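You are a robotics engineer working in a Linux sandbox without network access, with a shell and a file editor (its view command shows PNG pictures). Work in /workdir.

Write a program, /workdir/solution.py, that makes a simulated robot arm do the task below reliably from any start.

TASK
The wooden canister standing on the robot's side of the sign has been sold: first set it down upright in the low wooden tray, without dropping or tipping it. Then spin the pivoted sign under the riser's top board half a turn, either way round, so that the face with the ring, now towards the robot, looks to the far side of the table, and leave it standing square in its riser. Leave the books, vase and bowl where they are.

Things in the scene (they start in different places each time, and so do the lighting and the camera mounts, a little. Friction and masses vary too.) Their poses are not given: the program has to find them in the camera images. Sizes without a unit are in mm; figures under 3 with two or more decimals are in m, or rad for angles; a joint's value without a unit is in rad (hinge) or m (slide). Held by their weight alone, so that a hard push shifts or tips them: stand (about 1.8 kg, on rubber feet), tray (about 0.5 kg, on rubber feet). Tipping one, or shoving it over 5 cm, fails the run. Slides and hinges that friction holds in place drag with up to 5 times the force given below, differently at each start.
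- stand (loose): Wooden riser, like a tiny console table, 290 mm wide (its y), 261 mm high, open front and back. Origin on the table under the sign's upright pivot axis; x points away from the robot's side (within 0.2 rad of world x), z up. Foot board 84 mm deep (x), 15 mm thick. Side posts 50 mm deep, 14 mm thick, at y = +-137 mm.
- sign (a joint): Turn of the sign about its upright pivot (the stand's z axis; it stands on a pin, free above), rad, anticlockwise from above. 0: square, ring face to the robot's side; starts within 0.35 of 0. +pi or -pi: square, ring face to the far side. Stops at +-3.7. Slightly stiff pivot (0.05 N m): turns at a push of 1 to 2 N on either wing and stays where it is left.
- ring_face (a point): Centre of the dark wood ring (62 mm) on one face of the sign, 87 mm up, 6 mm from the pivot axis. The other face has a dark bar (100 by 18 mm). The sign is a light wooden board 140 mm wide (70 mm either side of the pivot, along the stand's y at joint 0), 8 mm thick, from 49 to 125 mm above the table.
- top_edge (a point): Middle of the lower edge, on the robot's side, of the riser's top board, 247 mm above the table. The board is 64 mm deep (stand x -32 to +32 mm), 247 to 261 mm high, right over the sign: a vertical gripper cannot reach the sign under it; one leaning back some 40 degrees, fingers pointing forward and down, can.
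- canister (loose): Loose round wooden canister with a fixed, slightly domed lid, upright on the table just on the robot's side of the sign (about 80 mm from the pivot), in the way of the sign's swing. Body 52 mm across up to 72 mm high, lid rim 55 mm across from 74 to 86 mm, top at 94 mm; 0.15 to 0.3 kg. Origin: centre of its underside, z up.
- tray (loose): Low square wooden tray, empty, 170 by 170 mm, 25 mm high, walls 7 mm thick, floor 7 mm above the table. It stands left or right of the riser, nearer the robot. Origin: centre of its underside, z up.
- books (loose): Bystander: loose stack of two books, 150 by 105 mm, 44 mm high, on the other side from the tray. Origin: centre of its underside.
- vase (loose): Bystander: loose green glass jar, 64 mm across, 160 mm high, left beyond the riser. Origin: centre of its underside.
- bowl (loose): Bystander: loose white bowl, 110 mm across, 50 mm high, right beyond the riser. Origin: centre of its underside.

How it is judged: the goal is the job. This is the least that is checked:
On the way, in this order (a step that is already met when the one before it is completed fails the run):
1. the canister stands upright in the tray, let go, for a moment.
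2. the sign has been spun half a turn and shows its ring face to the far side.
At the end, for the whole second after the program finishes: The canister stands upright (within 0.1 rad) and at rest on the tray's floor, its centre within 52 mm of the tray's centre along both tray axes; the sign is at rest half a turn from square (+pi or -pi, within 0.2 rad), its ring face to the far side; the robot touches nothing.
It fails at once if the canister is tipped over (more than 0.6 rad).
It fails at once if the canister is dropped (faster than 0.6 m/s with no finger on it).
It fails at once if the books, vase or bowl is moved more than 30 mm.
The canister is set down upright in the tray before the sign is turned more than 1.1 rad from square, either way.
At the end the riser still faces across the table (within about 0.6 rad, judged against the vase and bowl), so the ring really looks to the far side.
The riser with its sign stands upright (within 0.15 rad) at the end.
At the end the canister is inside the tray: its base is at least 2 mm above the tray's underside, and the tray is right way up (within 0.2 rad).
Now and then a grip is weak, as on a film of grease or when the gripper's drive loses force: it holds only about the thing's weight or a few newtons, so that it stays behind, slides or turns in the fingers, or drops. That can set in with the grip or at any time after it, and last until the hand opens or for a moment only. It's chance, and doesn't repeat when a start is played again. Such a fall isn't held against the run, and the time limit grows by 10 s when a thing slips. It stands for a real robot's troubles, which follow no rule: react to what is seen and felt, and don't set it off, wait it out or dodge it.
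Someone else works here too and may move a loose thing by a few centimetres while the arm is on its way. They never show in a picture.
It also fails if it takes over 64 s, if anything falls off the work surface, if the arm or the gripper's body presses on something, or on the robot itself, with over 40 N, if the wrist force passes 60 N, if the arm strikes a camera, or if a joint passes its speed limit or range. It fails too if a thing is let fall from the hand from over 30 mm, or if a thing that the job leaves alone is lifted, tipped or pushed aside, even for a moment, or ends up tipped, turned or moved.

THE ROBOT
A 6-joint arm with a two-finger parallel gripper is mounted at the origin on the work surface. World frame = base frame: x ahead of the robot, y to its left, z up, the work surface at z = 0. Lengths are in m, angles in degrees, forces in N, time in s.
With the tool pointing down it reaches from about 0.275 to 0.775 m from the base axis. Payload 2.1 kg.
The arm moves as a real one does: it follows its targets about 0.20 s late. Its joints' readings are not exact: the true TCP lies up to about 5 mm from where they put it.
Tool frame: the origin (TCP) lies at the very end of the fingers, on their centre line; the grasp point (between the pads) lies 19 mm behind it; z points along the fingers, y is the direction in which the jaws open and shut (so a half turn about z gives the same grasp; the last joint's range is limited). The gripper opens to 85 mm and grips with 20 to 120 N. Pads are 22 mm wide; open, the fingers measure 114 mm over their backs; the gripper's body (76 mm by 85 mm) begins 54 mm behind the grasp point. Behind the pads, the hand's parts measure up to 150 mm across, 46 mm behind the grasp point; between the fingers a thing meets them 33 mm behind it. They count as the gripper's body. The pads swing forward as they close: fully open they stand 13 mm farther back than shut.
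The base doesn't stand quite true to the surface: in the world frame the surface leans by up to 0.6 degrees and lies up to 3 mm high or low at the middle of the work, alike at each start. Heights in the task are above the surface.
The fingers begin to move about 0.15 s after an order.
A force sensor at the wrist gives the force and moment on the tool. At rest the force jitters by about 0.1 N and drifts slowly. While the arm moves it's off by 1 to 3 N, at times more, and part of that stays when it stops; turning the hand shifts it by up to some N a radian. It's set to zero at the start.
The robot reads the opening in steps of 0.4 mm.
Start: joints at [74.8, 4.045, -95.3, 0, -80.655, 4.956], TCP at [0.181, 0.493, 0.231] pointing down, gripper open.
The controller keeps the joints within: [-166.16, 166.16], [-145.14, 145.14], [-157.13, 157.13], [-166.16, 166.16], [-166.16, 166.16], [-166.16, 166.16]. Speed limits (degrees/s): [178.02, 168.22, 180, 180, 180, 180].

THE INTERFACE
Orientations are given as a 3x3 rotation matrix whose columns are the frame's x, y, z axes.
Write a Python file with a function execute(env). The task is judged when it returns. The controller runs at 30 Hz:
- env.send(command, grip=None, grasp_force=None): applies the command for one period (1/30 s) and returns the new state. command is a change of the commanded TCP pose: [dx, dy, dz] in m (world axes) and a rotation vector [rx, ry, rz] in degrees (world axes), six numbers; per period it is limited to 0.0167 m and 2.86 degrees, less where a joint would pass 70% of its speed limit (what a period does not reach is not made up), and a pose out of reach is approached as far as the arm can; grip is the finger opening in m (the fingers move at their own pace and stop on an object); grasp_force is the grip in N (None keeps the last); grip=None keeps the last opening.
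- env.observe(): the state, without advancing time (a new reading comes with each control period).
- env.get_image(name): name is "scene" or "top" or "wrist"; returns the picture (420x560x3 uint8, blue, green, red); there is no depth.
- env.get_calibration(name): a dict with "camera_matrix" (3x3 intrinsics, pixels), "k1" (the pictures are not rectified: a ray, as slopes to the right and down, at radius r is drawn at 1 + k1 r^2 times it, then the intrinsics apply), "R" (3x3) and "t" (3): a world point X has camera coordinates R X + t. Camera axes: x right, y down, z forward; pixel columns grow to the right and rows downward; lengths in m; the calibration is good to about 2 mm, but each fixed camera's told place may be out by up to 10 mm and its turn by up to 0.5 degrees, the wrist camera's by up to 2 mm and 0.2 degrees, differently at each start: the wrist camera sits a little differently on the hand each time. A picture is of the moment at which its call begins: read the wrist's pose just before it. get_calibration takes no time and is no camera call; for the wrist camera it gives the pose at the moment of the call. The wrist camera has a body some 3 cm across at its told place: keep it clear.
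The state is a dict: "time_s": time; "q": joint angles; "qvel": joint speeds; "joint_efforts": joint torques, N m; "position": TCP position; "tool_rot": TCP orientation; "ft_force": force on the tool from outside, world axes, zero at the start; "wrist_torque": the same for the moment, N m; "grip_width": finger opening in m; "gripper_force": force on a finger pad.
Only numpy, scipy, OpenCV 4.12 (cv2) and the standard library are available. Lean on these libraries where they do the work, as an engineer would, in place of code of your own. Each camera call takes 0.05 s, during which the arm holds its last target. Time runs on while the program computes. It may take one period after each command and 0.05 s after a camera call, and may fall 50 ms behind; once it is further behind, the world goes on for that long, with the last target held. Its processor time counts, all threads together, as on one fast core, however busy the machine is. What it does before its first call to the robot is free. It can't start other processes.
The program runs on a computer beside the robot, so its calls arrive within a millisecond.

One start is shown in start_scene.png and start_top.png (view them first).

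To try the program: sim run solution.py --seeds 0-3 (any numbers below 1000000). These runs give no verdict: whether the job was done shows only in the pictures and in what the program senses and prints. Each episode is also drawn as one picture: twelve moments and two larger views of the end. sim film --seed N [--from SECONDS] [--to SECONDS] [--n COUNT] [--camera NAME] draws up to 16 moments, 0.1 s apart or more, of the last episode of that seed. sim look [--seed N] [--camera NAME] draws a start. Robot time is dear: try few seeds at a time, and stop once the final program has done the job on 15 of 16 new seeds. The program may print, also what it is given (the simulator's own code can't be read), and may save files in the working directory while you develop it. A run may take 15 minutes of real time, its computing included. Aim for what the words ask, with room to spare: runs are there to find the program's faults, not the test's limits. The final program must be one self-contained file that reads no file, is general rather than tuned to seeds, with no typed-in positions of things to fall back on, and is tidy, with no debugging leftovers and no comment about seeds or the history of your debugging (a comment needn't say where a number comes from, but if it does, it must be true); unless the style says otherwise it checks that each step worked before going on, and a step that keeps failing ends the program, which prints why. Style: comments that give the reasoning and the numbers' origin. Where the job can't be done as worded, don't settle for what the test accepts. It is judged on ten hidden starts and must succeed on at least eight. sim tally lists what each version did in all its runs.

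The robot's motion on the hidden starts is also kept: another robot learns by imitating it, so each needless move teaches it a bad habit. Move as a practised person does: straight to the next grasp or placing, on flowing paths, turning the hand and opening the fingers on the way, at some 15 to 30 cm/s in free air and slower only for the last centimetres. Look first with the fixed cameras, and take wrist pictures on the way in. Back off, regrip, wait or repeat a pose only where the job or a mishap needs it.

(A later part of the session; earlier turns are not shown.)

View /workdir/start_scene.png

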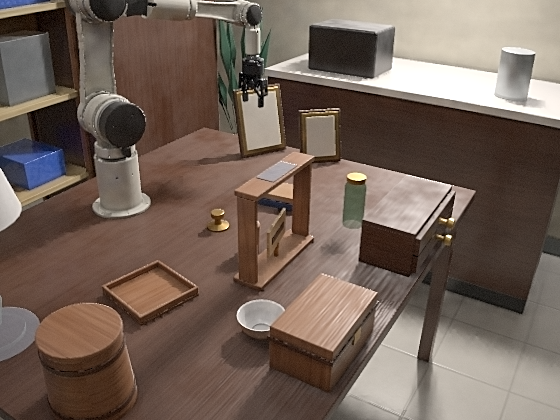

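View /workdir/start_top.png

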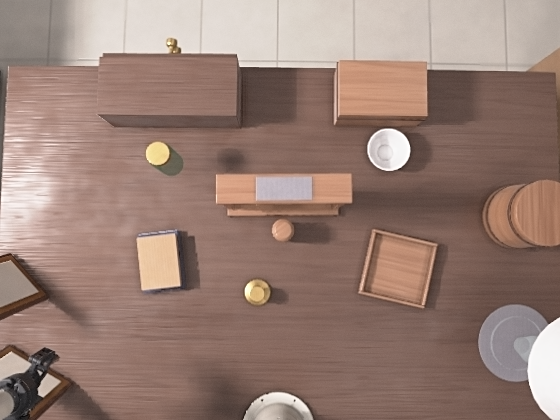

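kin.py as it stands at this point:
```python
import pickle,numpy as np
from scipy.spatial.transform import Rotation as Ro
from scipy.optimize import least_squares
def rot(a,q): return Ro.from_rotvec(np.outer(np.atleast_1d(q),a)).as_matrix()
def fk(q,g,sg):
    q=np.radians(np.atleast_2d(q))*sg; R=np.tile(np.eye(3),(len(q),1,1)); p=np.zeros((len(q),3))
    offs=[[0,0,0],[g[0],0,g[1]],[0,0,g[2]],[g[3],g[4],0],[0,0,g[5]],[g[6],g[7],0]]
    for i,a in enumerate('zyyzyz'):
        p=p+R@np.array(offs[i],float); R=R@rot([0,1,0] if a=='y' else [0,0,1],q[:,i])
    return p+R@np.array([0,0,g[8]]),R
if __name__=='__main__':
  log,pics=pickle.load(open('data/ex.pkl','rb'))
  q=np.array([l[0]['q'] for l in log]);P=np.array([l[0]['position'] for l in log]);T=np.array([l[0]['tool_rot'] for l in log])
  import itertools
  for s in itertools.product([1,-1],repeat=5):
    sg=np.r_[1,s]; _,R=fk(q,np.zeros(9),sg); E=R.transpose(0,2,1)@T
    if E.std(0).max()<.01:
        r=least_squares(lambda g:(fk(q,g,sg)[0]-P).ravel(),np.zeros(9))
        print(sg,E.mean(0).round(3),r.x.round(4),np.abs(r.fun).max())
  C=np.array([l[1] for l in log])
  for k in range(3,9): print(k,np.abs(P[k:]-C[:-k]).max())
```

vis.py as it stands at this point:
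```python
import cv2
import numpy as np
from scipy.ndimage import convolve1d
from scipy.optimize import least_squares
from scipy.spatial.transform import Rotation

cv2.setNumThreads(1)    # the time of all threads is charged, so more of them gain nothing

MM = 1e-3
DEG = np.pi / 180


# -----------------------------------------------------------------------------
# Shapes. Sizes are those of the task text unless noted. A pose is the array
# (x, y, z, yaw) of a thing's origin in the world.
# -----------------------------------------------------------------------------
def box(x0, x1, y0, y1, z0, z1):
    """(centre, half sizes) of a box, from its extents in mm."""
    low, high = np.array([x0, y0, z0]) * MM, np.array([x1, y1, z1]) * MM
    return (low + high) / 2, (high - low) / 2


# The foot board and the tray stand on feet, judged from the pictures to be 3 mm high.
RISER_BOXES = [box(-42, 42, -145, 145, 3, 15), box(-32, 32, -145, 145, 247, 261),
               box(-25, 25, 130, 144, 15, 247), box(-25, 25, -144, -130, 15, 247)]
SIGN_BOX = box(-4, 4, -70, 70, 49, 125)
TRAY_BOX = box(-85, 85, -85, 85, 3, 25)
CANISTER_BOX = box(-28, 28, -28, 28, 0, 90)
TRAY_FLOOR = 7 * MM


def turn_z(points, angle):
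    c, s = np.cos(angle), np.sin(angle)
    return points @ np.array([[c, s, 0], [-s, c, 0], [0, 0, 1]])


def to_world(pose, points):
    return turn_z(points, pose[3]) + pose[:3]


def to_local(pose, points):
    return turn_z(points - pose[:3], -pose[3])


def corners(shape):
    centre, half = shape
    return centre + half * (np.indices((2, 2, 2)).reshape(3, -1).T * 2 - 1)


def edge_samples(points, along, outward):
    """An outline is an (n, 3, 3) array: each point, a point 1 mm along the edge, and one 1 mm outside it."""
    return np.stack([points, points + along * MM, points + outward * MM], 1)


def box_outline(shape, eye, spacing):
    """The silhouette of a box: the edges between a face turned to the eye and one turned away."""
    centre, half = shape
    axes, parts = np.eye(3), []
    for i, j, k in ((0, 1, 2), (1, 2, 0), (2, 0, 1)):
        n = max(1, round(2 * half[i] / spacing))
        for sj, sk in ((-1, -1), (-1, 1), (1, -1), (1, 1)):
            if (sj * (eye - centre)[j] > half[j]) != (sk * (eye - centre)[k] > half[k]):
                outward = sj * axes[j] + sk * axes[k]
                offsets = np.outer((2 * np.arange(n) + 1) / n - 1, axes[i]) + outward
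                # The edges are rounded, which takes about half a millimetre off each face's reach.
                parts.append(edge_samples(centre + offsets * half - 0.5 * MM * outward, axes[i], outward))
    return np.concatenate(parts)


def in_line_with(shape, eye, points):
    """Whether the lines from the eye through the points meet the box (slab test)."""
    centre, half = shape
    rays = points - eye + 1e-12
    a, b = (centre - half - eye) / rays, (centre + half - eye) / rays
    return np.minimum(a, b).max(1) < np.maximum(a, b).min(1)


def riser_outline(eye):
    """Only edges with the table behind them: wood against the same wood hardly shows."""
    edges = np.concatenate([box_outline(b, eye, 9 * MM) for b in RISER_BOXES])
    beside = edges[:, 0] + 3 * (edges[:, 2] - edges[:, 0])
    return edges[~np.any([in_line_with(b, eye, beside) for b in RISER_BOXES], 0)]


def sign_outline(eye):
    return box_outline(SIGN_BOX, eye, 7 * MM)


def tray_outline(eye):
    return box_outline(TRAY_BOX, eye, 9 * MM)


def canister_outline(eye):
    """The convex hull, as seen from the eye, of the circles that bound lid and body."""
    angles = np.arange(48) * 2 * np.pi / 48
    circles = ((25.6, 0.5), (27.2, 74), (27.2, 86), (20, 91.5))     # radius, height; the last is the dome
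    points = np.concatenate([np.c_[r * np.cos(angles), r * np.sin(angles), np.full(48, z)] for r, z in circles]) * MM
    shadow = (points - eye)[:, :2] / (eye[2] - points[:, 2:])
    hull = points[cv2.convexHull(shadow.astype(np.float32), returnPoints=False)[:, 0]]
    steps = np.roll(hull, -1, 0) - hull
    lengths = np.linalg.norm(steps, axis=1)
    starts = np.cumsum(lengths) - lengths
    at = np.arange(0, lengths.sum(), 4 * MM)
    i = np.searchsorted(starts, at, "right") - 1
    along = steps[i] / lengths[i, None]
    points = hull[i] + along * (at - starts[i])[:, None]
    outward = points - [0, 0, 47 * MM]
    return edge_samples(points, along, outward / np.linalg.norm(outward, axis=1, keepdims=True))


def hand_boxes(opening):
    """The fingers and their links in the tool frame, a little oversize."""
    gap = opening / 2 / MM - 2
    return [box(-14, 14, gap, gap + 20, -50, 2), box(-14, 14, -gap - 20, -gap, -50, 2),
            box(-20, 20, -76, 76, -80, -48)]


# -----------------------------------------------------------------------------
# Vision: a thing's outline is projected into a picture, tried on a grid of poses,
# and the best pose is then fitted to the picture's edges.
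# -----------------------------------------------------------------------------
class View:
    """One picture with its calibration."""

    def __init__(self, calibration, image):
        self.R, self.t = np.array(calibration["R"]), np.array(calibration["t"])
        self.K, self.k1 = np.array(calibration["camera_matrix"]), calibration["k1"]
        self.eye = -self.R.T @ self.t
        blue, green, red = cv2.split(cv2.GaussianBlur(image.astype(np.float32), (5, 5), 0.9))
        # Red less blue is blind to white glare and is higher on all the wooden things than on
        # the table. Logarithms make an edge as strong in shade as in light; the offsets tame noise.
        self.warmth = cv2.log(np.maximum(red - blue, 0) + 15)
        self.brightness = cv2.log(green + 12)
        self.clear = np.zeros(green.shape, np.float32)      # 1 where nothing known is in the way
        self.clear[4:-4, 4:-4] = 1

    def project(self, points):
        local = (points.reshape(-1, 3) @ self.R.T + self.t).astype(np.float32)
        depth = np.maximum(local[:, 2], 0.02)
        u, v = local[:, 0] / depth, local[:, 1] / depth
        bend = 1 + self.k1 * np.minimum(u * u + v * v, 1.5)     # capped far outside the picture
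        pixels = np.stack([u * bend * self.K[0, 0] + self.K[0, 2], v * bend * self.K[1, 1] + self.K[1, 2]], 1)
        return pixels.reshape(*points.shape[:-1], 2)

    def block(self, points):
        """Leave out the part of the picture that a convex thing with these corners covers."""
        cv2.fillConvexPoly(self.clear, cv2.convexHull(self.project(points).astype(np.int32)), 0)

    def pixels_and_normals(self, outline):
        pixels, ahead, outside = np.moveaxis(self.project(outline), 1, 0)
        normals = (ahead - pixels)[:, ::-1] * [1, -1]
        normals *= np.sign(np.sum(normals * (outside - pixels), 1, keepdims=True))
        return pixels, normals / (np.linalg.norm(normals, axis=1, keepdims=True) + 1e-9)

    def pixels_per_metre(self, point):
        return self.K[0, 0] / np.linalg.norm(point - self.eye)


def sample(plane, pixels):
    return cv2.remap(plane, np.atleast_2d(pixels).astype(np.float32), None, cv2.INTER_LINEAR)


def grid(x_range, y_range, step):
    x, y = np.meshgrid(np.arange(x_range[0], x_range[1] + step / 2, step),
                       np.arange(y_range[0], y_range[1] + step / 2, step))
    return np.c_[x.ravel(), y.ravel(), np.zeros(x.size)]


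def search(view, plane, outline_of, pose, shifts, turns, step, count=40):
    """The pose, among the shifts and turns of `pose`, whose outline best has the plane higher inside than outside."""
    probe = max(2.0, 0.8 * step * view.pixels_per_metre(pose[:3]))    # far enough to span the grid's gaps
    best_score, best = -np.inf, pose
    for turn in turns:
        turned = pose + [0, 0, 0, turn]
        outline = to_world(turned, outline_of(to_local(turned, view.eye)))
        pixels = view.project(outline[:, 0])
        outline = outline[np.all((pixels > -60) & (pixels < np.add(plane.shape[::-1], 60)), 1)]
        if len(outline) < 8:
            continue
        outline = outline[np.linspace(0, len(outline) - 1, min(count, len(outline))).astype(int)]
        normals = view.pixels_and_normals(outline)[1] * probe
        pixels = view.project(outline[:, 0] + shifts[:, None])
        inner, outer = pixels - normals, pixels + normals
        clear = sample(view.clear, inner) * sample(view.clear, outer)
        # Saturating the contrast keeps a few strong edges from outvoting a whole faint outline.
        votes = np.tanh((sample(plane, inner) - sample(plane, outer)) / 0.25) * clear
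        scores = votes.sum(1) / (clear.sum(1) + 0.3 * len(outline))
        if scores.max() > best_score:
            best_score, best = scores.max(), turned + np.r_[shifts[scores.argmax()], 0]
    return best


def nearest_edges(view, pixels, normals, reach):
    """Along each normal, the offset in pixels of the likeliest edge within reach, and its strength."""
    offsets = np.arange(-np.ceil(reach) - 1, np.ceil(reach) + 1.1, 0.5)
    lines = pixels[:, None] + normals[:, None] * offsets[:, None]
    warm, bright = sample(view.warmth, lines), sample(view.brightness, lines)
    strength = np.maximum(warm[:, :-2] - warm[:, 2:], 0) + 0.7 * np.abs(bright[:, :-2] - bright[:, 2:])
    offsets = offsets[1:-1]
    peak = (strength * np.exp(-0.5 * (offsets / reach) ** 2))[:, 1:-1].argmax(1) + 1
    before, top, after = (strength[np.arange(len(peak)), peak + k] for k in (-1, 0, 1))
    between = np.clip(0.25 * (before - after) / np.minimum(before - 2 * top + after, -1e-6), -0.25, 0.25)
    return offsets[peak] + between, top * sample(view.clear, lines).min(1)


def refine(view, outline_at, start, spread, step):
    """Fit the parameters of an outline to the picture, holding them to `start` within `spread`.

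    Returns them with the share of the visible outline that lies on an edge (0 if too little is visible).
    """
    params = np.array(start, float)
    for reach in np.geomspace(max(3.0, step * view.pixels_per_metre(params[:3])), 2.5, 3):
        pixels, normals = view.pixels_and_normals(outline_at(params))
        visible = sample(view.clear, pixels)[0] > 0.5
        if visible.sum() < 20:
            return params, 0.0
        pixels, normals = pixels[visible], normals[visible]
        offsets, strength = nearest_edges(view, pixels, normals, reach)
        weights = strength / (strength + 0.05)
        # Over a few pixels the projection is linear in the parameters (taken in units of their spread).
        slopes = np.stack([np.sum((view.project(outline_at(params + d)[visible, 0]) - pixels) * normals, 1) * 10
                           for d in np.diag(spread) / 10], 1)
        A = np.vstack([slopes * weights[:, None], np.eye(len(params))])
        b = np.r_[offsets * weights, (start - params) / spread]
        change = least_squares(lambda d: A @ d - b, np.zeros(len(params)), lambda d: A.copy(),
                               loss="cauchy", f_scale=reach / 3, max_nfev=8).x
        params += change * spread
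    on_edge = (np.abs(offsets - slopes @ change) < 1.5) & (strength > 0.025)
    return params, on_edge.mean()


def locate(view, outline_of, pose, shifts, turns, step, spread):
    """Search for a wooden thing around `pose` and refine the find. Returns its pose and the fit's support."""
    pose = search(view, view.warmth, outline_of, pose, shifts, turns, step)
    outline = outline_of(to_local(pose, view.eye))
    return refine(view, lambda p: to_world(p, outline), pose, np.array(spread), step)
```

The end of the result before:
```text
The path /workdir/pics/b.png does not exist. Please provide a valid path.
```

```bash
cd /workdir; python3 - <<'E'
s=open('vis.py').read()
s=s.replace("""    return cv2.remap(plane, np.atleast_2d(pixels).astype(np.float32), None, cv2.INTER_LINEAR)""","""    at = pixels.reshape(len(pixels), -1, 2).astype(np.float32)
    return cv2.remap(plane, at, None, cv2.INTER_LINEAR).reshape(pixels.shape[:-1])""").replace("sample(view.clear, pixels)[0] >","sample(view.clear, pixels) >")
open('vis.py','w').write(s)
E
OMP_NUM_THREADS=1 python3 t1.py
```

```text
0 [ 0.614 -0.018  0.012 -0.197] 0.98 [-0.078  0.018 -0.   ] 0.95 [-0.089 -0.311 -0.011] [ 0.466 -0.306  0.001 -0.304] [0.41, 1.0] 0.089
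1 [0.595 0.048 0.    0.181] 0.96 [-0.082 -0.001  0.   ] 1.0 [-0.109  0.284  0.   ] [0.436 0.307 0.    0.021] [1.0, 0.41] 0.08
2 [ 0.597 -0.016  0.    -0.168] 0.94 [-0.08  0.01 -0.  ] 1.0 [-0.102 -0.298  0.008] [ 0.446 -0.293  0.008 -0.21 ] [0.38, 1.0] 0.08
3 [ 0.578 -0.028  0.     0.031] 0.92 [-0.084 -0.002 -0.   ] 0.98 [-0.149 -0.273  0.   ] [ 0.437 -0.305  0.     0.01 ] [0.38, 1.0] 0.079
4 [ 0.621  0.001 -0.    -0.179] 0.91 [-0.08  -0.004 -0.   ] 0.96 [-0.214  0.27   0.   ] [ 0.459  0.304 -0.    -0.021] [0.99, 0.21] 0.083
5 [ 0.619  0.023 -0.    -0.098] 0.92 [-0.085 -0.004  0.   ] 0.98 [-0.154 -0.327  0.   ] [ 0.434 -0.287  0.    -0.164] [0.44, 1.0] 0.081
6 [ 0.6   -0.017  0.001 -0.044] 0.99 [-0.076  0.006 -0.   ] 1.0 [-0.178 -0.286 -0.   ] [ 0.409 -0.295  0.     0.216] [0.46, 1.0] 0.082
7 [ 0.607  0.028 -0.    -0.107] 0.92 [-0.082  0.016 -0.   ] 0.96 [-0.178  0.253  0.   ] [ 0.456  0.299 -0.    -0.125] [0.96, 0.44] 0.081
8 [0.592 0.032 0.001 0.108] 0.93 [-0.078 -0.003 -0.   ] 1.0 [-0.207 -0.322  0.   ] [ 0.421 -0.31   0.001 -0.148] [0.36, 1.0] 0.081
9 [ 0.634 -0.014  0.     0.102] 0.98 [-0.079  0.017  0.   ] 0.98 [-0.241 -0.251  0.   ] [ 0.42  -0.288  0.    -0.268] [0.4, 1.0] 0.083
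10 [ 0.627 -0.025  0.007 -0.143] 0.98 [-0.081 -0.012 -0.   ] 1.0 [-0.236  0.308 -0.007] [ 0.437  0.314  0.    -0.101] [1.0, 0.28] 0.084
11 [ 0.569 -0.002  0.    -0.187] 0.94 [-0.084  0.018 -0.   ] 1.0 [-0.168  0.28  -0.   ] [0.455 0.304 0.    0.011] [1.0, 0.38] 0.083
[ 0.525 -0.001 -0.003  0.   ] 0.9529411764705882 [ 0.599 -0.009 -0.001 -0.042] 0.6938775510204082 0.0011581000000000508 0.0047939219999999505 0.009482932999999916
[ 0.524 -0.001 -0.002 -0.   ] 0.9058823529411765 [ 0.6   -0.009 -0.004 -0.043] 0.7692307692307693 0.0013392699999998925 0.005323512000000141 0.00961396399999992
[ 0.524 -0.002 -0.002  0.   ] 1.0 [ 0.6   -0.009 -0.004 -0.043] 0.7721518987341772 0.0012625500000000844 0.0051633119999998645 0.00981257400000013
[ 0.524 -0.007  0.    -0.   ] 0.0 [ 0.605 -0.007  0.001 -0.094] 0.0 0.001289580999999984 0.0006567899999998517 0.005622662000000167
[ 0.524 -0.002 -0.004  0.   ] 0.9411764705882353 [ 0.6   -0.009 -0.004 -0.042] 0.7608695652173914 0.0012365510000000857 0.005422141999999797 0.01010545400000007
[ 0.525 -0.002 -0.004 -0.   ] 0.8 [ 0.6   -0.01  -0.005 -0.042] 0.7608695652173914 0.0012036600000000508 0.005004242000000048 0.009437554000000015
```

View /workdir/pics/b.png

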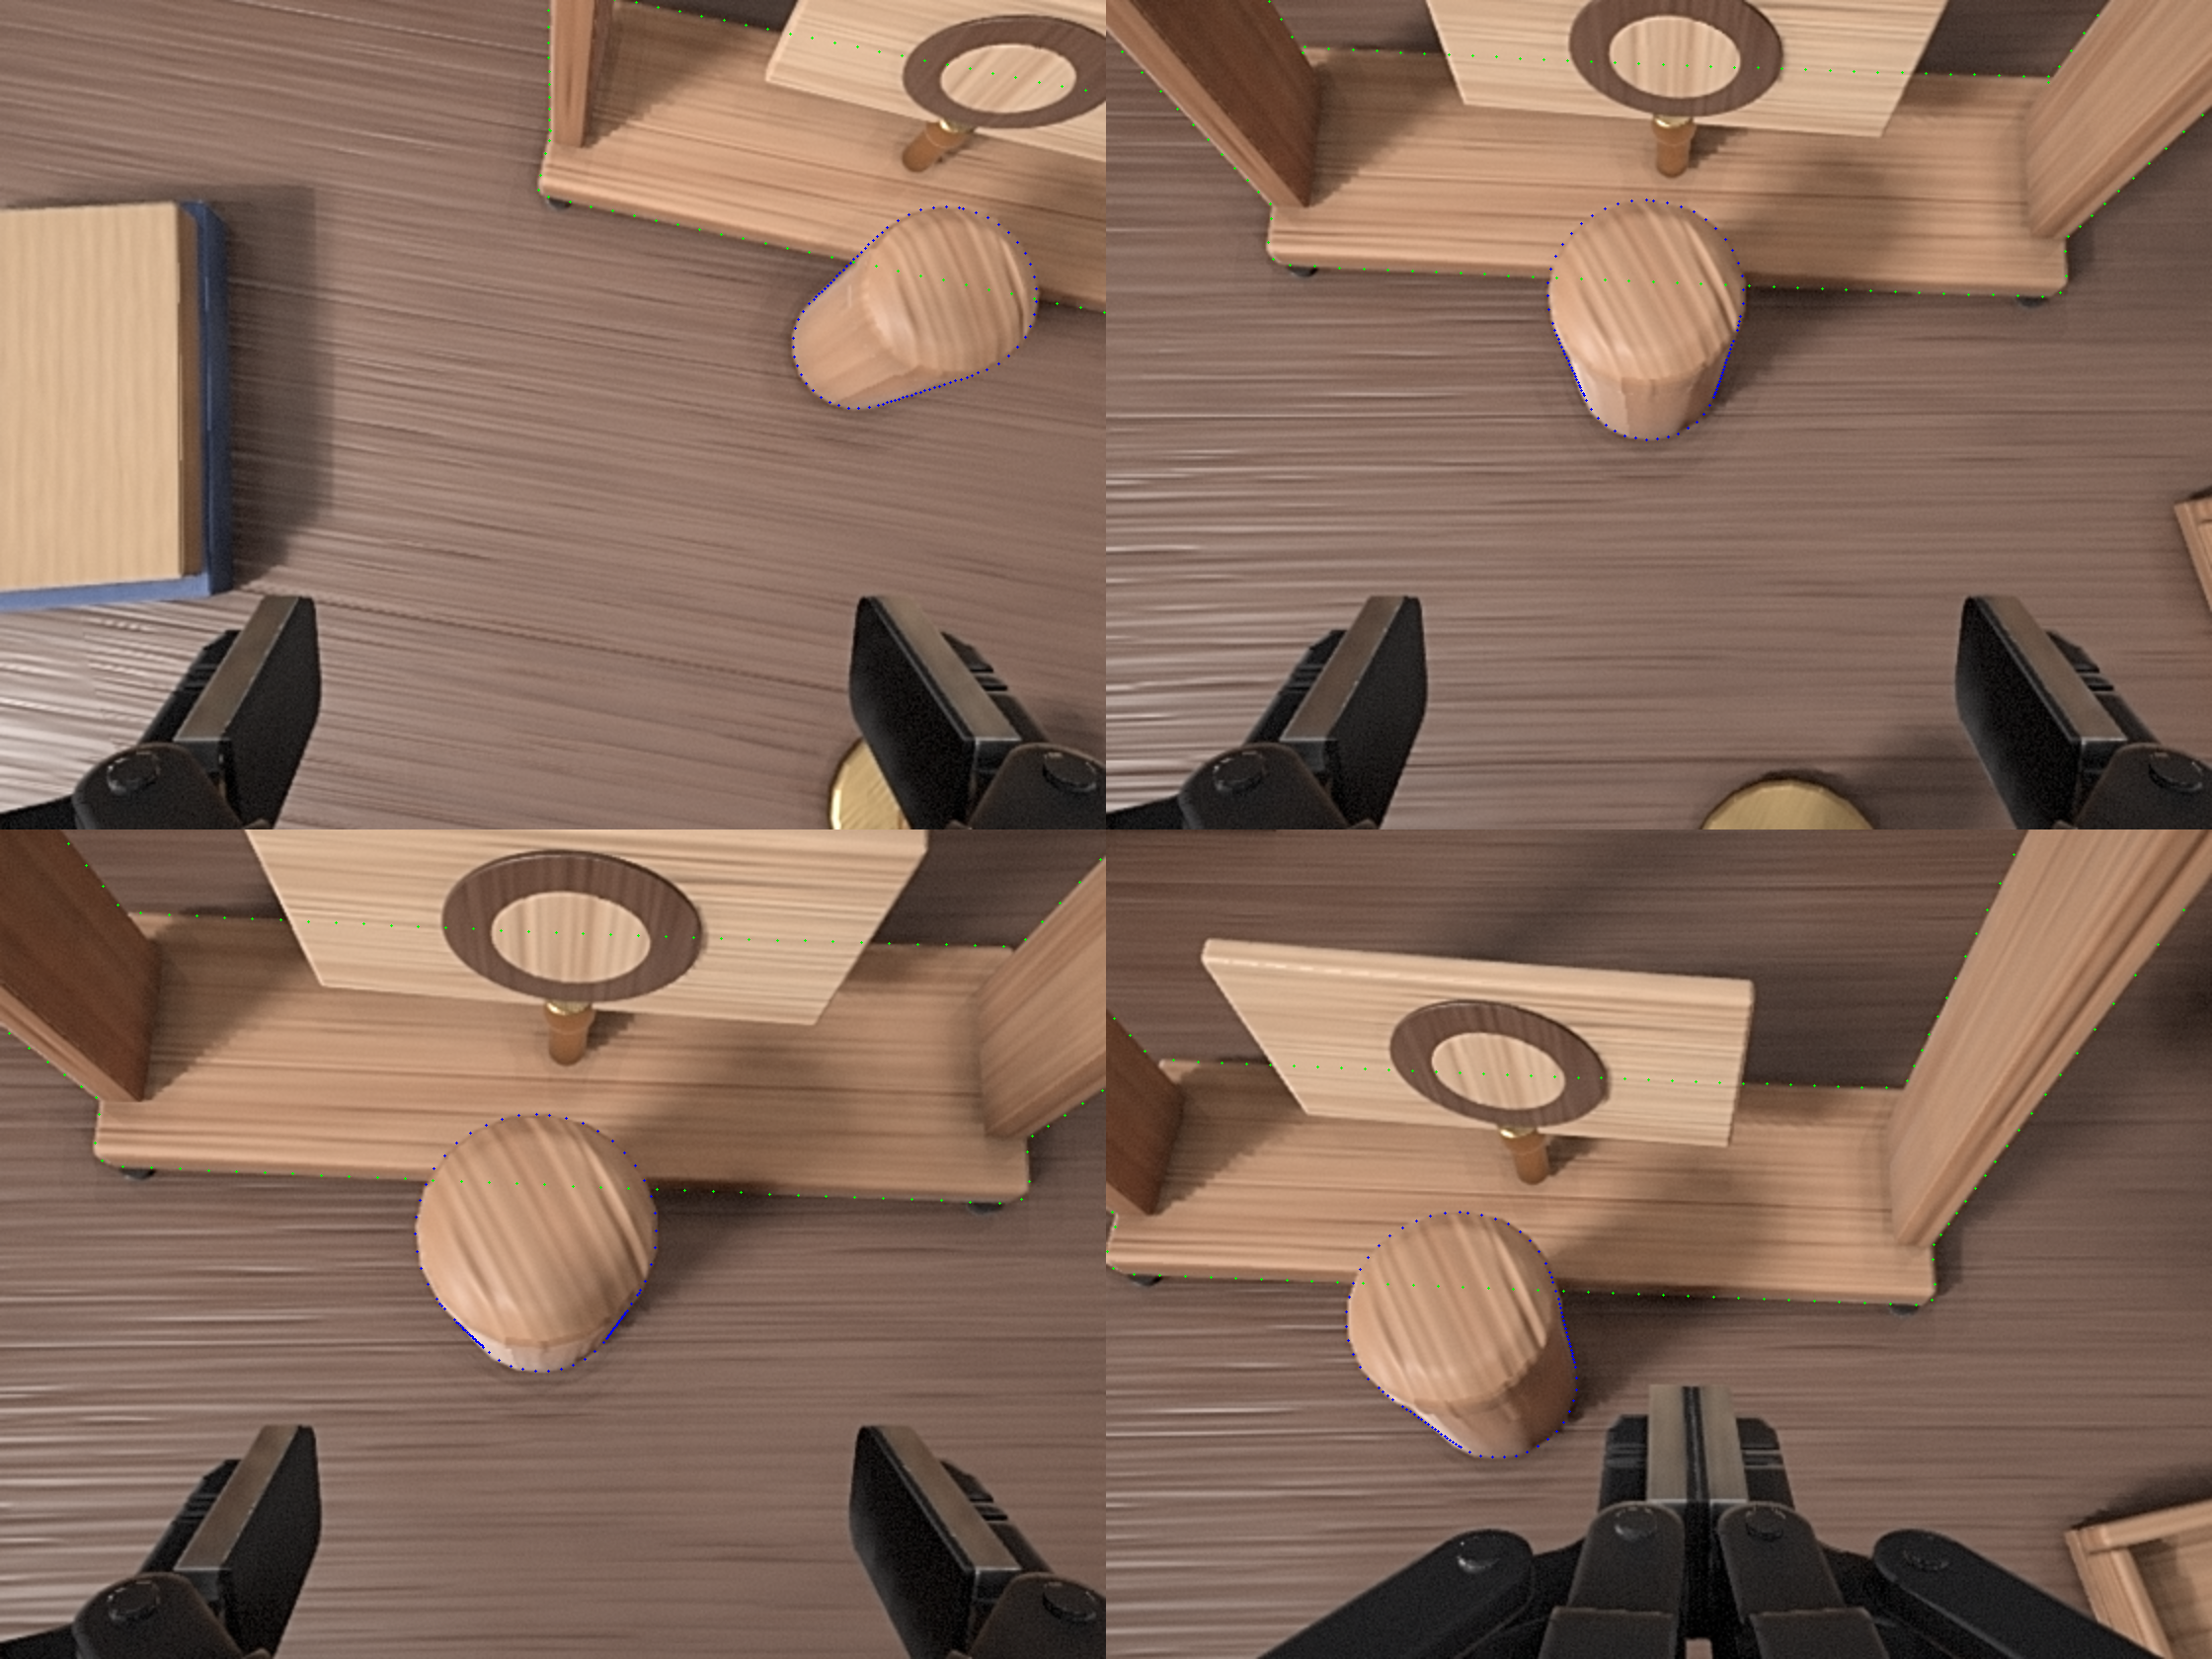

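```bash
cd /workdir; python3 - <<'E'
s=open('vis.py').read()
s=s.replace("""import cv2
import numpy as np
from scipy.ndimage import convolve1d
from scipy.optimize import least_squares
""",'''"""Set the canister in the tray, then spin the sign half a turn.

The top camera finds riser, canister and tray. Wrist pictures taken on the way in then correct each
of them, which cancels most of the arm's and the cameras' errors and catches a thing that was moved.

The canister is gripped with the hand leaning back, clear of the riser's top board, and carried low.
The sign takes two strokes of the shut fingers, since they cannot follow one wing round the far side
under the board: one wing is pushed away, and the other, which thereby swings out towards the robot,
is swept round the near side until the sign is square again.
"""
from collections import deque

import cv2
import numpy as np
''')
a=s.index("        A = np.vstack([slopes"); b=s.index("        params += change * spread")
s=s[:a]+'''        # Least squares with Cauchy weights on the edges; the pull towards `start` keeps its full weight.
        change = np.zeros(len(params))
        for _ in range(4):
            weights = clarity / (1 + (3 * (offsets - slopes @ change) / reach) ** 2)
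            change = np.linalg.solve(slopes.T * weights @ slopes + np.eye(len(params)),
                                     slopes.T * weights @ offsets + (start - params) / spread)
'''+s[b:]
s=s.replace("weights = strength / (strength + 0.05)","clarity = (strength / (strength + 0.05)) ** 2")
s=s.replace("def search(view, plane, outline_of, pose, shifts, turns, step, count=40):","def search(view, plane, outline_of, pose, shifts, turns, step):")
s=s.replace("min(count, len(outline))","min(40, len(outline))")
s+='''

def locate_riser_and_sign(view, riser, angle, reach):
    """Fit riser and sign together, looking within `reach` of the riser's last pose and near the sign's angle.

    Returns the riser's pose, the sign's angle and the lesser of the two outlines' supports.
    """
    step = 5 * MM
    riser = search(view, view.warmth, riser_outline, riser, grid((-reach, reach), (-reach, reach), step),
                   [-0.06, 0, 0.06], step)
    frame = riser_outline(to_local(riser, view.eye))
    # The sign is the palest thing in the riser, so it is sought by brightness.
    sign = search(view, view.brightness, sign_outline, riser + [0, 0, 0, angle],
                  grid((-step, step), (-step, step), step), np.arange(-15, 15) * 6 * DEG, step)
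    eye = to_local(sign, view.eye)
    board = sign_outline(eye)
    frame = frame[~in_line_with(SIGN_BOX, eye, to_local(sign, to_world(riser, frame[:, 0])))]

    def both(p):
        return to_world(p[:4], np.concatenate([frame, turn_z(board, p[4])]))

    fit, support = refine(view, both, np.r_[riser, sign[3] - riser[3]], np.array([0.01, 0.01, 0.003, 0.04, 0.1]), step)
    sign_support = refine(view, lambda p: both(p)[len(frame):], fit, np.full(5, 1e-4), 0)[1]
    return fit[:4], fit[4], min(support, sign_support)


def face_shown(view, riser, angle):
    """"ring" or "bar", whichever is dark on the sign's face towards the camera; None if neither clearly is."""
    sign = riser + [0, 0, 0, angle]
    x = 6 * np.sign(to_local(sign, view.eye)[0])
    shades = []
    # Spots (y, z from the face's centre) that lie on the ring but not the bar, and the other way about.
    for spots in ([(y, z) for y in (-12, 0, 12) for z in (-23, 23)], [(y, 0) for y in (-43, -38, -9, 0, 9, 38, 43)]):
        pixels = view.project(to_world(sign, np.array([(x, y, 87 + z) for y, z in spots]) * MM))
        pixels = pixels[sample(view.clear, pixels) > 0.5]
        if len(pixels) < 2:
            return None
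        shades.append(np.median(sample(view.brightness, pixels)))
    if abs(shades[0] - shades[1]) < 0.2:
        return None
    return "ring" if shades[0] < shades[1] else "bar"


# -----------------------------------------------------------------------------
# Motion. A hand pose is the array (x, y, z, yaw, lean, roll): the fingers point down, are then
# leant forward by `lean` and headed along `yaw`; at roll 0 the camera rides on top, ahead of them.
# -----------------------------------------------------------------------------
TICK = 1 / 60               # a control period is two ticks, a camera call three
SMOOTHING = np.hanning(26)[1:-1] / np.hanning(26).sum()     # 0.4 s
FREE_SPEED = 0.27
TURN_RATE = 70 * DEG        # the controller allows 86 degrees/s; the rest makes up for camera calls
LOOK_INTERVAL = 0.2
BUMP_FORCE = 20.0           # above the sensor's drift plus the sign's drag, half of what the hand may press
OPEN, SHUT = 0.085, 0.0


class Mishap(Exception):
    """A step went wrong in a way that another try may mend."""


class GiveUp(Exception):
    """The job cannot be finished."""


def hand_rotation(pose):
    return Rotation.from_euler("ZYXZ"[:2], [pose[3], -pose[4]]) * Rotation.from_euler("XZ", [np.pi, pose[5]])


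def hand_at(anchor, point, lean, roll=0.0):
    """The hand pose with the TCP at a point of the anchor's frame, heading along that frame's x axis."""
    return np.r_[to_world(anchor, np.asarray(point)), anchor[3], lean, roll]


def backed_off(pose, distance):
    """The hand pose drawn back along the fingers."""
    return pose - np.r_[hand_rotation(pose).apply([0, 0, distance]), 0, 0, 0]


def curve(start, corner, end, turned_by=1.0):
    """Poses on a parabola that leaves towards `corner` and arrives from it, the hand turning on the way."""
    u = np.linspace(0, 1, 21)[:, None]
    points = (1 - u) ** 2 * start[:3] + 2 * u * (1 - u) * corner[:3] + u ** 2 * end[:3]
    gone = np.cumsum(np.linalg.norm(np.diff(points, axis=0), axis=1))
    share = np.minimum(gone / (turned_by * gone[-1] + 1e-9), 1)[:, None]
    return list(np.c_[points[1:], start[3:] + share * (end[3:] - start[3:])])


class Arm:
    """A lead pose runs along the paths and the arm is sent its running mean, so one path flows into the next."""

    def __init__(self, env):
        self.env = env
        self.state = env.observe()
        self.sent_position = np.array(self.state["position"])
        self.sent_rotation = Rotation.from_matrix(self.state["tool_rot"])
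        x_axis = np.array(self.state["tool_rot"])[:, 0]
        self.lead = np.r_[self.sent_position, np.arctan2(x_axis[1], x_axis[0]), 0, 0]
        self.trail = deque([self.lead] * len(SMOOTHING), len(SMOOTHING))
        self.clock = self.now
        self.last_look = -np.inf
        self.opening, self.grip_force = OPEN, GRIP_FORCE

    @property
    def now(self):
        return self.state["time_s"]

    @property
    def position(self):
        return np.array(self.state["position"])

    @property
    def force(self):
        return np.array(self.state["ft_force"])

    @property
    def width(self):
        return self.state["grip_width"]

    def tick(self, lead):
        """Move the lead on by one tick. Returns whether a command fell due and was sent."""
        self.lead = lead
        self.trail.append(lead)
        self.clock = max(self.clock, self.now - 3 * TICK) + TICK    # make up a camera call, not a long wait
        if self.clock < self.now + 1.5 * TICK:
            return False
        pose = SMOOTHING @ np.array(self.trail)
        shift = pose[:3] - self.sent_position
        turn = (hand_rotation(pose) * self.sent_rotation.inv()).as_rotvec(degrees=True)
        # Stay inside the controller's limits per period, for it does not make up what it cuts off.
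        scale = 1 / max(1, np.linalg.norm(shift) / 0.016, np.linalg.norm(turn) / 2.8)
        self.sent_position = self.sent_position + scale * shift
        self.sent_rotation = Rotation.from_rotvec(scale * turn, degrees=True) * self.sent_rotation
        self.state = self.env.send(scale * np.r_[shift, turn], grip=self.opening, grasp_force=self.grip_force)
        return True

    def follow(self, poses, speeds, watch=None, anchor=None):
        """Run the lead through the poses; the arm is some 0.4 s behind it when this returns.

        `watch` is called each period and ends the move by returning True. `anchor` returns the latest
        pose of the thing the path was planned for: when that changes, the path is shifted with it.
        """
        poses = np.array([self.lead, *poses])
        durations = np.maximum(np.linalg.norm(np.diff(poses[:, :3], axis=0), axis=1) / speeds,
                               [(hand_rotation(b) * hand_rotation(a).inv()).magnitude() / TURN_RATE
                                for a, b in zip(poses, poses[1:])])
        times = np.r_[0, np.cumsum(durations + 1e-6)]
        planned = used = anchor() if anchor else np.zeros(4)
        resting_force, elapsed = self.force, 0.0
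        while elapsed < times[-1]:
            # The shift goes at up to 15 cm/s and takes precedence, so the hand lines up before it closes in.
            gap = (anchor() if anchor else used) - used
            ticks_needed = np.linalg.norm(gap * [1, 1, 1, 0.1]) / (0.15 * TICK)
            used = used + gap / max(1, ticks_needed)
            if ticks_needed < 3 or np.linalg.norm(poses[-1, :3] - self.lead[:3]) > 0.12:
                elapsed += TICK
            pose = np.array([np.interp(elapsed, times, column) for column in poses.T])
            pose[:3], pose[3] = to_world(used, to_local(planned, pose[:3])), pose[3] + used[3] - planned[3]
            if self.tick(pose):
                if np.linalg.norm(self.force - resting_force) > BUMP_FORCE:
                    self.halt()
                    raise Mishap("the hand bumped into something")
                if watch and watch():
                    return True
        return False

    def wait(self, done, timeout):
        """Let the arm catch up with the lead until `done()`; returns False if the time runs out first."""
        deadline = self.now + timeout
        while self.now < deadline:
            if self.tick(self.lead) and done():
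                return True
        return False

    def distance_to_lead(self):
        return np.linalg.norm(self.position - self.lead[:3])

    def halt(self):
        """Drop the rest of the move and stay where the hand is now."""
        self.lead = np.r_[self.position, (SMOOTHING @ np.array(self.trail))[3:]]
        self.trail.extend([self.lead] * len(SMOOTHING))

    def look_due(self):
        return self.now - self.last_look > LOOK_INTERVAL

    def look(self, camera):
        state = self.env.observe()
        view = View(self.env.get_calibration(camera), self.env.get_image(camera))
        for shape in hand_boxes(state["grip_width"]):
            view.block(corners(shape) @ np.array(state["tool_rot"]).T + state["position"])
        self.state = self.env.observe()
        self.last_look = self.now
        return view


# -----------------------------------------------------------------------------
# The job.
# -----------------------------------------------------------------------------
GOOD_FIT = 0.65             # share of an outline on edges; true fits gave over 0.75, false ones under 0.5
TRIES = 4

# Leaning 35 degrees keeps the camera, 79 mm off the hand's axis, over 2 cm short of the top board.
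# The grasp point goes just under the lid's rim (74 to 86 mm up), the widest part, which then lies
# well inside the pads while the lid stays 6 mm off the palm.
GRIP_LEAN = 35 * DEG
GRASP_POINT = np.array([2, 0, 73]) * MM
GRIP_FORCE = 30.0           # ten times the heaviest canister's weight
CARRY_HEIGHT = 42 * MM      # clears the tray's 25 mm wall, yet a canister that slips out falls only a little
HELD_WIDTHS = (49 * MM, 60 * MM)    # the body is 52 mm across, the rim 55

# For the sign the hand leans 40 degrees (more nears the wrist's singularity) and is rolled a quarter
# turn, so that the camera passes beside it and well under the top board. It pushes low, 21 mm above
# the sign's lower edge: at worst the pivot drags with 5 N there, and the riser takes about 8 N to tip.
PUSH_LEAN = 40 * DEG
PUSH_HEIGHT = 70 * MM
PUSH_SPEED = 0.11
TIP = np.array([5, 11]) * MM        # how far the shut fingertips reach ahead of and beside the TCP
SIGN_HALF_THICKNESS = 4 * MM
LANE = -84 * MM             # the riser's x at which the fingertips pass 9 mm outside the sign's swing
FIRST_TURN = 55 * DEG       # brings the other wing far enough out; the hand's body stays 1.5 cm off the board
SQUARE_ENOUGH = 0.07        # rad, a third of what is allowed


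def wing_and_normal(turn):
    """Direction of the wing that is pushed first, and of the push on it, once the sign has turned so far."""
    return np.array([np.sin(turn), np.cos(turn)]), np.array([np.cos(turn), -np.sin(turn)])


def pushing_point(turn):
    """The TCP's place while the fingertips' inner corner pushes the first wing, 50 to 54 mm from the pivot."""
    wing, normal = wing_and_normal(turn)
    radius = np.interp(turn, [0, FIRST_TURN], [54 * MM, 50 * MM])
    return radius * wing - SIGN_HALF_THICKNESS * normal + TIP * [-1, 1]


def sweeping_point(turn):
    """The TCP's place while the outer corner sweeps the second wing, sliding out to its end for a fine finish."""
    wing, normal = wing_and_normal(turn)
    radius = np.interp(turn, [120 * DEG, np.pi], [55 * MM, 68 * MM])
    return -radius * wing + SIGN_HALF_THICKNESS * normal - TIP


class Job:
    def __init__(self, env):
        self.arm = Arm(env)
        self.riser = self.canister = self.tray = None
        self.side = 1           # +1 if the tray is to the left of the riser, -1 if to the right
        self.turn = 0.0         # how far the sign has gone, the way it is being turned

    def run(self):
        self.survey()
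        self.repeat("put the canister in the tray", self.move_canister, self.find_canister_again)
        self.repeat("turn the sign", self.turn_sign, self.leave_sign)

    @staticmethod
    def repeat(name, step, recover):
        reason = None
        for attempt in range(TRIES):
            try:
                if attempt:
                    recover()
                return step()
            except Mishap as mishap:
                reason = mishap
                print(f"While trying to {name}: {mishap}.")
        raise GiveUp(f"{TRIES} tries to {name} failed; in the last, {reason}")

    # --- Looking -------------------------------------------------------------

    def survey(self):
        """Find the three things from above: the riser anywhere within reach ahead, the others from it."""
        for _ in range(TRIES):
            view = self.arm.look("top")
            spread = [0.02, 0.02, 0.001, 0.1]
            self.riser, riser_fit = locate(view, riser_outline, np.zeros(4), grid((0.4, 0.78), (-0.2, 0.2), 0.008),
                                           np.arange(-4, 5) * 0.06, 0.008, spread)
            before_sign = np.r_[to_world(self.riser, np.array([-0.08, 0, 0])), 0]
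            self.canister, canister_fit = locate(view, canister_outline, before_sign,
                                                 grid((-0.05, 0.02), (-0.06, 0.06), 0.003), [0], 0.003, spread)
            trays = [locate(view, tray_outline, self.riser * [1, 1, 0, 0], grid((-0.32, 0), flank, 0.01),
                            np.arange(-5, 5) * 9 * DEG, 0.01, spread) for flank in ((0.12, 0.44), (-0.44, -0.12))]
            self.tray, tray_fit = max(trays, key=lambda found: found[1])
            self.side = np.sign(to_local(self.riser, self.tray[:3])[1])
            fits = {"riser": riser_fit, "canister": canister_fit, "tray": tray_fit}
            if min(fits.values()) > GOOD_FIT:
                return
        raise GiveUp(f"the top camera does not show the {min(fits, key=fits.get)}")

    def update_canister(self, view, reach=0.06):
        pose, fit = locate(view, canister_outline, self.canister, grid((-reach, reach), (-reach, reach), 0.004),
                           [0], 0.004, [0.01, 0.01, 0.002, 0.001])
        if fit > GOOD_FIT:
            self.canister = pose
        return fit > GOOD_FIT

    def update_tray(self, view):
        pose, fit = locate(view, tray_outline, self.tray, grid((-0.06, 0.06), (-0.06, 0.06), 0.006),
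                           np.arange(-2, 3) * 0.1, 0.006, [0.01, 0.01, 0.003, 0.1])
        if fit > GOOD_FIT:
            self.tray = pose
        return fit > GOOD_FIT

    def update_sign(self, view, reach=0.05):
        """Of the two angles that give the same outline, the one nearer to the expected is taken."""
        riser, angle, fit = locate_riser_and_sign(view, self.riser, -self.side * self.turn, reach)
        if fit > GOOD_FIT:
            self.riser, self.turn = riser, -self.side * angle
        return fit > GOOD_FIT

    def in_wrist_view(self, pose, point):
        """Whether a point of a thing lies well inside the wrist picture, so that taking one is worth while."""
        calibration = self.arm.env.get_calibration("wrist")
        x, y, z = np.array(calibration["R"]) @ to_world(pose, np.array(point)) + calibration["t"]
        return abs(x) < 0.45 * z and abs(y) < 0.4 * z

    def canister_in_tray(self):
        """Within 40 mm of the centre: 52 are allowed."""
        return np.abs(to_local(self.tray, self.canister[:3])[:2]).max() < 40 * MM

    # --- The canister --------------------------------------------------------

    def move_canister(self):
        if not self.canister_in_tray():
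            self.pick_up()
            self.set_down(self.carry())
            self.let_go()

    def grasp_pose(self):
        anchor = np.r_[self.canister[:3], self.riser[3]]
        return backed_off(hand_at(anchor, GRASP_POINT, GRIP_LEAN), -19 * MM)

    def pick_up(self):
        arm = self.arm
        seen = False

        def watch():
            nonlocal seen
            if arm.look_due() and self.in_wrist_view(self.canister, [0, 0, 0.06]):
                view, before = arm.look("wrist"), self.canister
                if self.update_canister(view):
                    seen = True
                    view.block(to_world(self.canister, corners(CANISTER_BOX)))
                    self.update_sign(view)
                # The fingertips pass the lid, with 15 mm to spare either side, 45 mm before the grasp.
                if to_go(arm.lead) < 45 * MM and np.linalg.norm((self.canister - before)[:2]) > 9 * MM:
                    arm.halt()
                    raise Mishap("the canister was moved at the last moment")
            if not seen and to_go(arm.lead) < 45 * MM:
                arm.halt()
                raise Mishap("the wrist camera does not show the canister")

        def to_go(pose):
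            return np.linalg.norm(self.grasp_pose()[:3] - pose[:3])

        arm.opening = OPEN
        grasp = self.grasp_pose()
        corner = backed_off(grasp, np.clip(to_go(arm.lead), 0.07, 0.14))
        way_in = curve(arm.lead, corner, backed_off(grasp, 0.065), turned_by=0.85) + [backed_off(grasp, 0.025), grasp]
        speeds = np.interp([to_go(pose) for pose in way_in], [0, 0.06, 0.16], [0.08, 0.14, FREE_SPEED])
        arm.follow(way_in, speeds, watch, lambda: np.r_[self.canister[:3], self.riser[3]])
        # The fingers start 0.15 s after the order, by when the hand has covered the last 8 mm.
        arm.wait(lambda: arm.distance_to_lead() < 8 * MM, 1.0)
        arm.opening = SHUT
        arm.wait(lambda: arm.state["gripper_force"] > 0.6 * GRIP_FORCE or arm.width < HELD_WIDTHS[0], 1.5)
        if not HELD_WIDTHS[0] < arm.width < HELD_WIDTHS[1]:
            raise Mishap("the fingers missed the canister")

    def carry(self):
        """Bring the canister to just above the tray's floor. Returns its pose in the hand's upright frame."""
        arm = self.arm
        held = to_local(np.r_[arm.position, arm.lead[3]], self.canister[:3])
        heading = (self.riser[3] + np.arctan2(self.tray[1], self.tray[0])) / 2     # shared between base and wrist

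        def hanging():
            return np.r_[to_world(np.r_[arm.position, arm.lead[3]], held), 0]

        def watch():
            self.check_hold(hanging())
            if arm.look_due() and self.in_wrist_view(self.tray, [0.06, 0, 0.025]):
                view = arm.look("wrist")
                view.block(to_world(hanging(), corners(CANISTER_BOX)))
                self.update_tray(view)

        def over_tray(height):
            return hand_at(np.r_[self.tray[:3], heading], [0, 0, height] - held, GRIP_LEAN)

        # Straight up first: should the canister stay behind, the fingers leave it standing.
        lifted = arm.lead + [0, 0, CARRY_HEIGHT, 0, 0, 0]
        arm.follow([lifted], 0.13, watch)
        # Bow away from the riser's post where need be, and start down once the tray's wall is passed.
        arrival = over_tray(CARRY_HEIGHT)
        middle = to_local(self.riser, (lifted[:3] + arrival[:3]) / 2)
        middle[0] = min(middle[0], -0.11)
        inside = arrival + (lifted - arrival) * min(1, 0.03 / np.linalg.norm((lifted - arrival)[:3]))
        path = (curve(lifted, to_world(self.riser, middle), inside)
                + curve(inside, arrival, over_tray(TRAY_FLOOR + 6 * MM)))
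        speeds = np.r_[np.full(20, 0.22), np.linspace(0.18, 0.06, 20)]
        arm.follow(path, speeds, watch, lambda: np.r_[self.tray[:3], 0])
        return hanging

    def check_hold(self, hanging):
        """The fingers close further as soon as the lid's rim is out of them."""
        self.canister = hanging
        if self.arm.width < HELD_WIDTHS[0]:
            self.arm.halt()
            raise Mishap("the canister slipped out of the fingers")

    def set_down(self, hanging):
        """Creep down until the tray's floor is felt."""
        arm = self.arm
        forces = deque(maxlen=8)

        def touched():
            self.check_hold(hanging())
            forces.append(arm.force[2])
            return forces[-1] - min(forces) > 4.0      # a quick rise of more than the canister's weight

        if not (arm.follow([arm.lead - [0, 0, 14 * MM, 0, 0, 0]], 0.02, touched) or arm.wait(touched, 0.5)):
            raise Mishap("the tray's floor was not felt")
        arm.halt()

    def let_go(self):
        arm = self.arm
        arm.opening = OPEN
        arm.wait(lambda: arm.width > 62 * MM, 1.0)
        arm.follow([backed_off(arm.lead, 0.075)], 0.18)

    def find_canister_again(self):
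        raise GiveUp("todo")

    # --- The sign. Points are (x, y) in the riser's frame, mirrored so that +y is the tray's side. ---

    def pusher(self, point, height=PUSH_HEIGHT):
        """The hand pose with the TCP at a point, the camera on the side away from the tray."""
        return hand_at(self.riser, [point[0], self.side * point[1], height], PUSH_LEAN, self.side * np.pi / 2)

    def stroke(self, points, speeds, watch=None):
        self.arm.follow([self.pusher(point) for point in points], speeds, watch)

    def turn_sign(self):
        self.push_first_wing()
        self.sweep_second_wing()
        self.leave_sign()

    def push_first_wing(self):
        arm = self.arm

        def watch():
            if arm.look_due() and self.in_wrist_view(self.riser, [0, 0, 0.087]):
                self.update_sign(arm.look("wrist"))

        arm.opening = SHUT
        ready = self.pusher([-0.045, pushing_point(0)[1]])
        path = curve(arm.lead, self.pusher([-0.13, pushing_point(0)[1]], 0.13), ready, turned_by=0.95)
        arm.follow(path, np.interp(np.arange(20), [10, 19], [FREE_SPEED, PUSH_SPEED]), watch, lambda: self.riser)
        self.stroke([pushing_point(turn) for turn in np.linspace(0, FIRST_TURN, 8)], PUSH_SPEED)
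        arm.wait(lambda: arm.distance_to_lead() < 0.025, 0.3)
        self.turn = FIRST_TURN

    def sweep_second_wing(self):
        arm = self.arm

        def watch():
            if arm.look_due():
                self.update_sign(arm.look("wrist"), 0.01)

        self.stroke([(LANE, -0.012)], 0.2)
        wing, normal = wing_and_normal(self.turn)
        behind = -70 * MM * wing + SIGN_HALF_THICKNESS * normal + np.array([11, -24]) * MM
        self.stroke([(LANE, behind[1] + 0.008), (LANE + 0.012, behind[1]), behind], 0.15, watch)
        self.stroke([sweeping_point(turn) for turn in np.linspace(self.turn + 20 * DEG, np.pi, 16)], PUSH_SPEED)
        arm.wait(lambda: arm.distance_to_lead() < 4 * MM, 1.0)
        self.turn = np.pi

    def leave_sign(self):
        arm = self.arm
        arm.follow([backed_off(arm.lead, 0.08)], 0.18)
        arm.wait(lambda: arm.distance_to_lead() < 3 * MM, 1.0)
        view = arm.look("wrist")
        print(self.update_sign(view, 0.01), self.turn, face_shown(view, self.riser, -self.side * self.turn))


def execute(env):
    try:
        Job(env).run()
    except GiveUp as reason:
        print(f"Giving up: {reason}.")
'''
s=s.replace('"ZYXZ"[:2]','"ZY"').replace('''""""ring" or "bar", whichever is dark on the sign's face towards the camera; None if neither clearly is."""''','''"""Which mark is on the sign's face towards the camera: "ring", "bar", or None if unclear."""''')
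open('solution.py','w').write(s)
E
cat > wrap.py <<'E'

# ---- logging wrapper (development only)
import pickle, time, os
_exec=execute
class Proxy:
    def __init__(s,env): s.e=env; s.log=[]; s.pics=[]; s.cal={}; s.ev=[]
    def observe(s): return s.e.observe()
    def send(s,c,grip=None,grasp_force=None):
        if HOOK: c,grip,grasp_force=HOOK(s,c,grip,grasp_force)
        st=s.e.send(c,grip=grip,grasp_force=grasp_force); s.log.append((st,np.array(c),grip)); return st
    def get_calibration(s,n):
        c=s.e.get_calibration(n)
        if CALHOOK: c=CALHOOK(s,n,c)
        s.cal[n]=c; return c
    def get_image(s,n):
        st=s.e.observe(); im=s.e.get_image(n); s.pics.append((n,s.cal[n],im,st)); return im
HOOK=CALHOOK=None
def execute(env):
    np.set_printoptions(precision=4,suppress=True,linewidth=200)
    P=Proxy(env); g=globals()
    def wrapf(name):
        f=g[name]
        def w(*a,**k):
            r=f(*a,**k); P.ev.append((len(P.pics)-1,name if name!='locate' else a[1].__name__,r)); return r
        g[name]=w
    for n in ('locate','locate_riser_and_sign','face_shown'): wrapf(n)
    for n in [n for n in vars(Job) if callable(getattr(Job,n)) and n in STEPS]:
        def mk(n,f):
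            def w(self,*a,**k):
                P.ev.append((len(P.pics)-1,'>'+n,round(self.arm.now,2))); return f(self,*a,**k)
            return w
        setattr(Job,n,mk(n,getattr(Job,n)))
    try: _exec(P)
    finally:
        end={n:(env.get_calibration(n),env.get_image(n)) for n in ('top','scene')}
        name='/workdir/runs/%d.pkl'%(len(os.listdir('/workdir/runs'))*1000+os.getpid()%1000)
        pickle.dump((P.log,P.pics,P.ev,end),open(name,'wb')); print(name)
STEPS='pick_up carry set_down let_go find_canister_again push_first_wing sweep_second_wing leave_sign nudge go_to_sign'.split()
E
mkdir -p runs
cat > ikcheck.py <<'E'
# offline dry run of the planned paths on the fitted kinematics: joint margins
import numpy as np, solution as S, itertools
from kin import fk
from scipy.spatial.transform import Rotation as Ro
g=np.array([0,.291,.3464,0,.0087,.5053,0,-.054,.3232]);sg=np.array([1,1,-1,1,-1,1]);E=np.diag([-1.,-1,1])
def F(q): p,R=fk(q,g,sg); return p,R@E
class Env:
    def __init__(s):
        s.q=np.array([74.8,4.045,-95.3,0,-80.655,4.956]); p,R=F(s.q); s.p=p[0];s.R=R[0];s.t=0;s.Q=[s.q];s.w=.085;s.low=False;s.n=0
    def observe(s): return dict(time_s=s.t,position=s.p,tool_rot=s.R,ft_force=np.array([0,0,8.*(s.w==.055 and s.n>50 and s.p[2]<.064)]),grip_width=s.w,gripper_force=30)
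    def send(s,c,grip=None,grasp_force=None):
        s.p=s.p+c[:3]; s.R=Ro.from_rotvec(c[3:],degrees=True).as_matrix()@s.R; s.t+=1/30; s.w=max(grip,.055); s.n=s.n+1 if s.w==.055 else 0
        for _ in range(2):
            p,R=F(s.q+np.vstack([np.zeros(6),np.eye(6)*1e-3])); e=np.c_[s.p-p,Ro.from_matrix(s.R@R.transpose(0,2,1)).as_rotvec()]
            s.q=s.q-np.linalg.solve(((e[1:]-e[0])/1e-3).T,e[0])
        s.Q.append(s.q); return s.observe()
np.set_printoptions(precision=0,suppress=True,linewidth=200)
for x,y,yaw,side in itertools.product((.54,.66),(-.05,.05),(-.2,.2),(1,-1)):
    e=Env(); J=S.Job(e); J.riser=np.array([x,y,0,yaw]); J.canister=np.r_[S.to_world(J.riser,np.array([-.085,0,0])),0]; J.tray=np.array([.41,side*.29,0,0]); J.side=side
    class V:
        def block(s,*a):pass
    J.arm.look=lambda n:V(); J.update_canister=J.update_tray=J.update_sign=lambda *a:True; J.in_wrist_view=lambda *a:True; S.face_shown=lambda *a:'bar'; S.print=lambda *a:0
    J.move_canister(); J.turn_sign(); Q=np.array(e.Q)
    print(x,y,yaw,side,'min',Q.min(0),'max',Q.max(0),'speed',np.abs(np.diff(Q,axis=0)).max(0)*30,round(e.t,1))
E
python3 ikcheck.py
```

```text
0.54 -0.05 -0.2 1 min [  -4.  -59. -157.  -61.  -81.    5.] max [ 75.   4. -95.   0. -13. 168.] speed [47. 49. 50. 55. 40. 87.] 12.6
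0.54 -0.05 -0.2 -1 min [ -35.  -59. -157.  -58.  -81.  -70.] max [ 75.   4. -95.  17. -10.  49.] speed [47. 49. 50. 35. 40. 55.] 12.1
0.54 -0.05 0.2 1 min [ -26.  -64. -158.  -39.  -81.  -47.] max [ 75.   4. -95.  48. -16.  67.] speed [56. 57. 49. 46. 34. 66.] 12.8
0.54 -0.05 0.2 -1 min [ -44.  -64. -154.   -3.  -81. -161.] max [ 75.   4. -95.  47. -19.  12.] speed [56. 57. 49. 47. 34. 93.] 12.3
0.54 0.05 -0.2 1 min [  13.  -45. -158.  -64.  -81.    5.] max [ 75.   4. -95.   0. -20. 184.] speed [38. 47. 50. 38. 34. 92.] 11.8
0.54 0.05 -0.2 -1 min [ -35.  -52. -159.  -63.  -81.  -36.] max [ 75.   4. -95.  17. -15.  74.] speed [48. 53. 50. 54. 37. 60.] 12.3
0.54 0.05 0.2 1 min [  -6.  -60. -156.  -39.  -81.   -6.] max [ 75.   4. -95.  33. -10. 124.] speed [45. 49. 50. 59. 36. 83.] 12.0
0.54 0.05 0.2 -1 min [ -43.  -60. -156.  -27.  -81. -133.] max [ 75.   4. -95.  34. -13.  17.] speed [45. 50. 50. 69. 34. 91.] 12.4
0.66 -0.05 -0.2 1 min [  -4.  -36. -145.  -60.  -81.    5.] max [ 75.  15. -95.   0.  -9. 167.] speed [33. 39. 42. 55. 31. 78.] 13.1
0.66 -0.05 -0.2 -1 min [ -35.  -36. -144.  -62.  -81.  -64.] max [ 75.  13. -95.  17.  -9.  47.] speed [35. 43. 42. 51. 31. 59.] 12.6
0.66 -0.05 0.2 1 min [ -19.  -39. -149.  -39.  -81.  -44.] max [ 75.  13. -95.  46. -15.  62.] speed [45. 42. 43. 47. 34. 58.] 13.2
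0.66 -0.05 0.2 -1 min [ -43.  -39. -139.   -1.  -81. -153.] max [ 75.  18. -95.  44. -16.   7.] speed [43. 41. 43. 32. 34. 81.] 12.8
0.66 0.05 -0.2 1 min [   8.  -28. -144.  -64.  -81.    5.] max [ 75.  18. -95.   0. -14. 178.] speed [28. 37. 40. 42. 31. 83.] 12.4
0.66 0.05 -0.2 -1 min [ -35.  -35. -148.  -64.  -81.  -34.] max [ 75.  13. -95.  17. -14.  69.] speed [47. 43. 40. 48. 31. 59.] 12.8
0.66 0.05 0.2 1 min [  -5.  -34. -147.  -39.  -81.  -14.] max [ 75.  13. -95.  34. -10. 107.] speed [36. 42. 42. 45. 37. 62.] 12.4
0.66 0.05 0.2 -1 min [ -43.  -34. -139.  -16.  -81. -133.] max [ 75.  15. -95.  34.  -9.   8.] speed [36. 39. 42. 80. 37. 96.] 12.9
```

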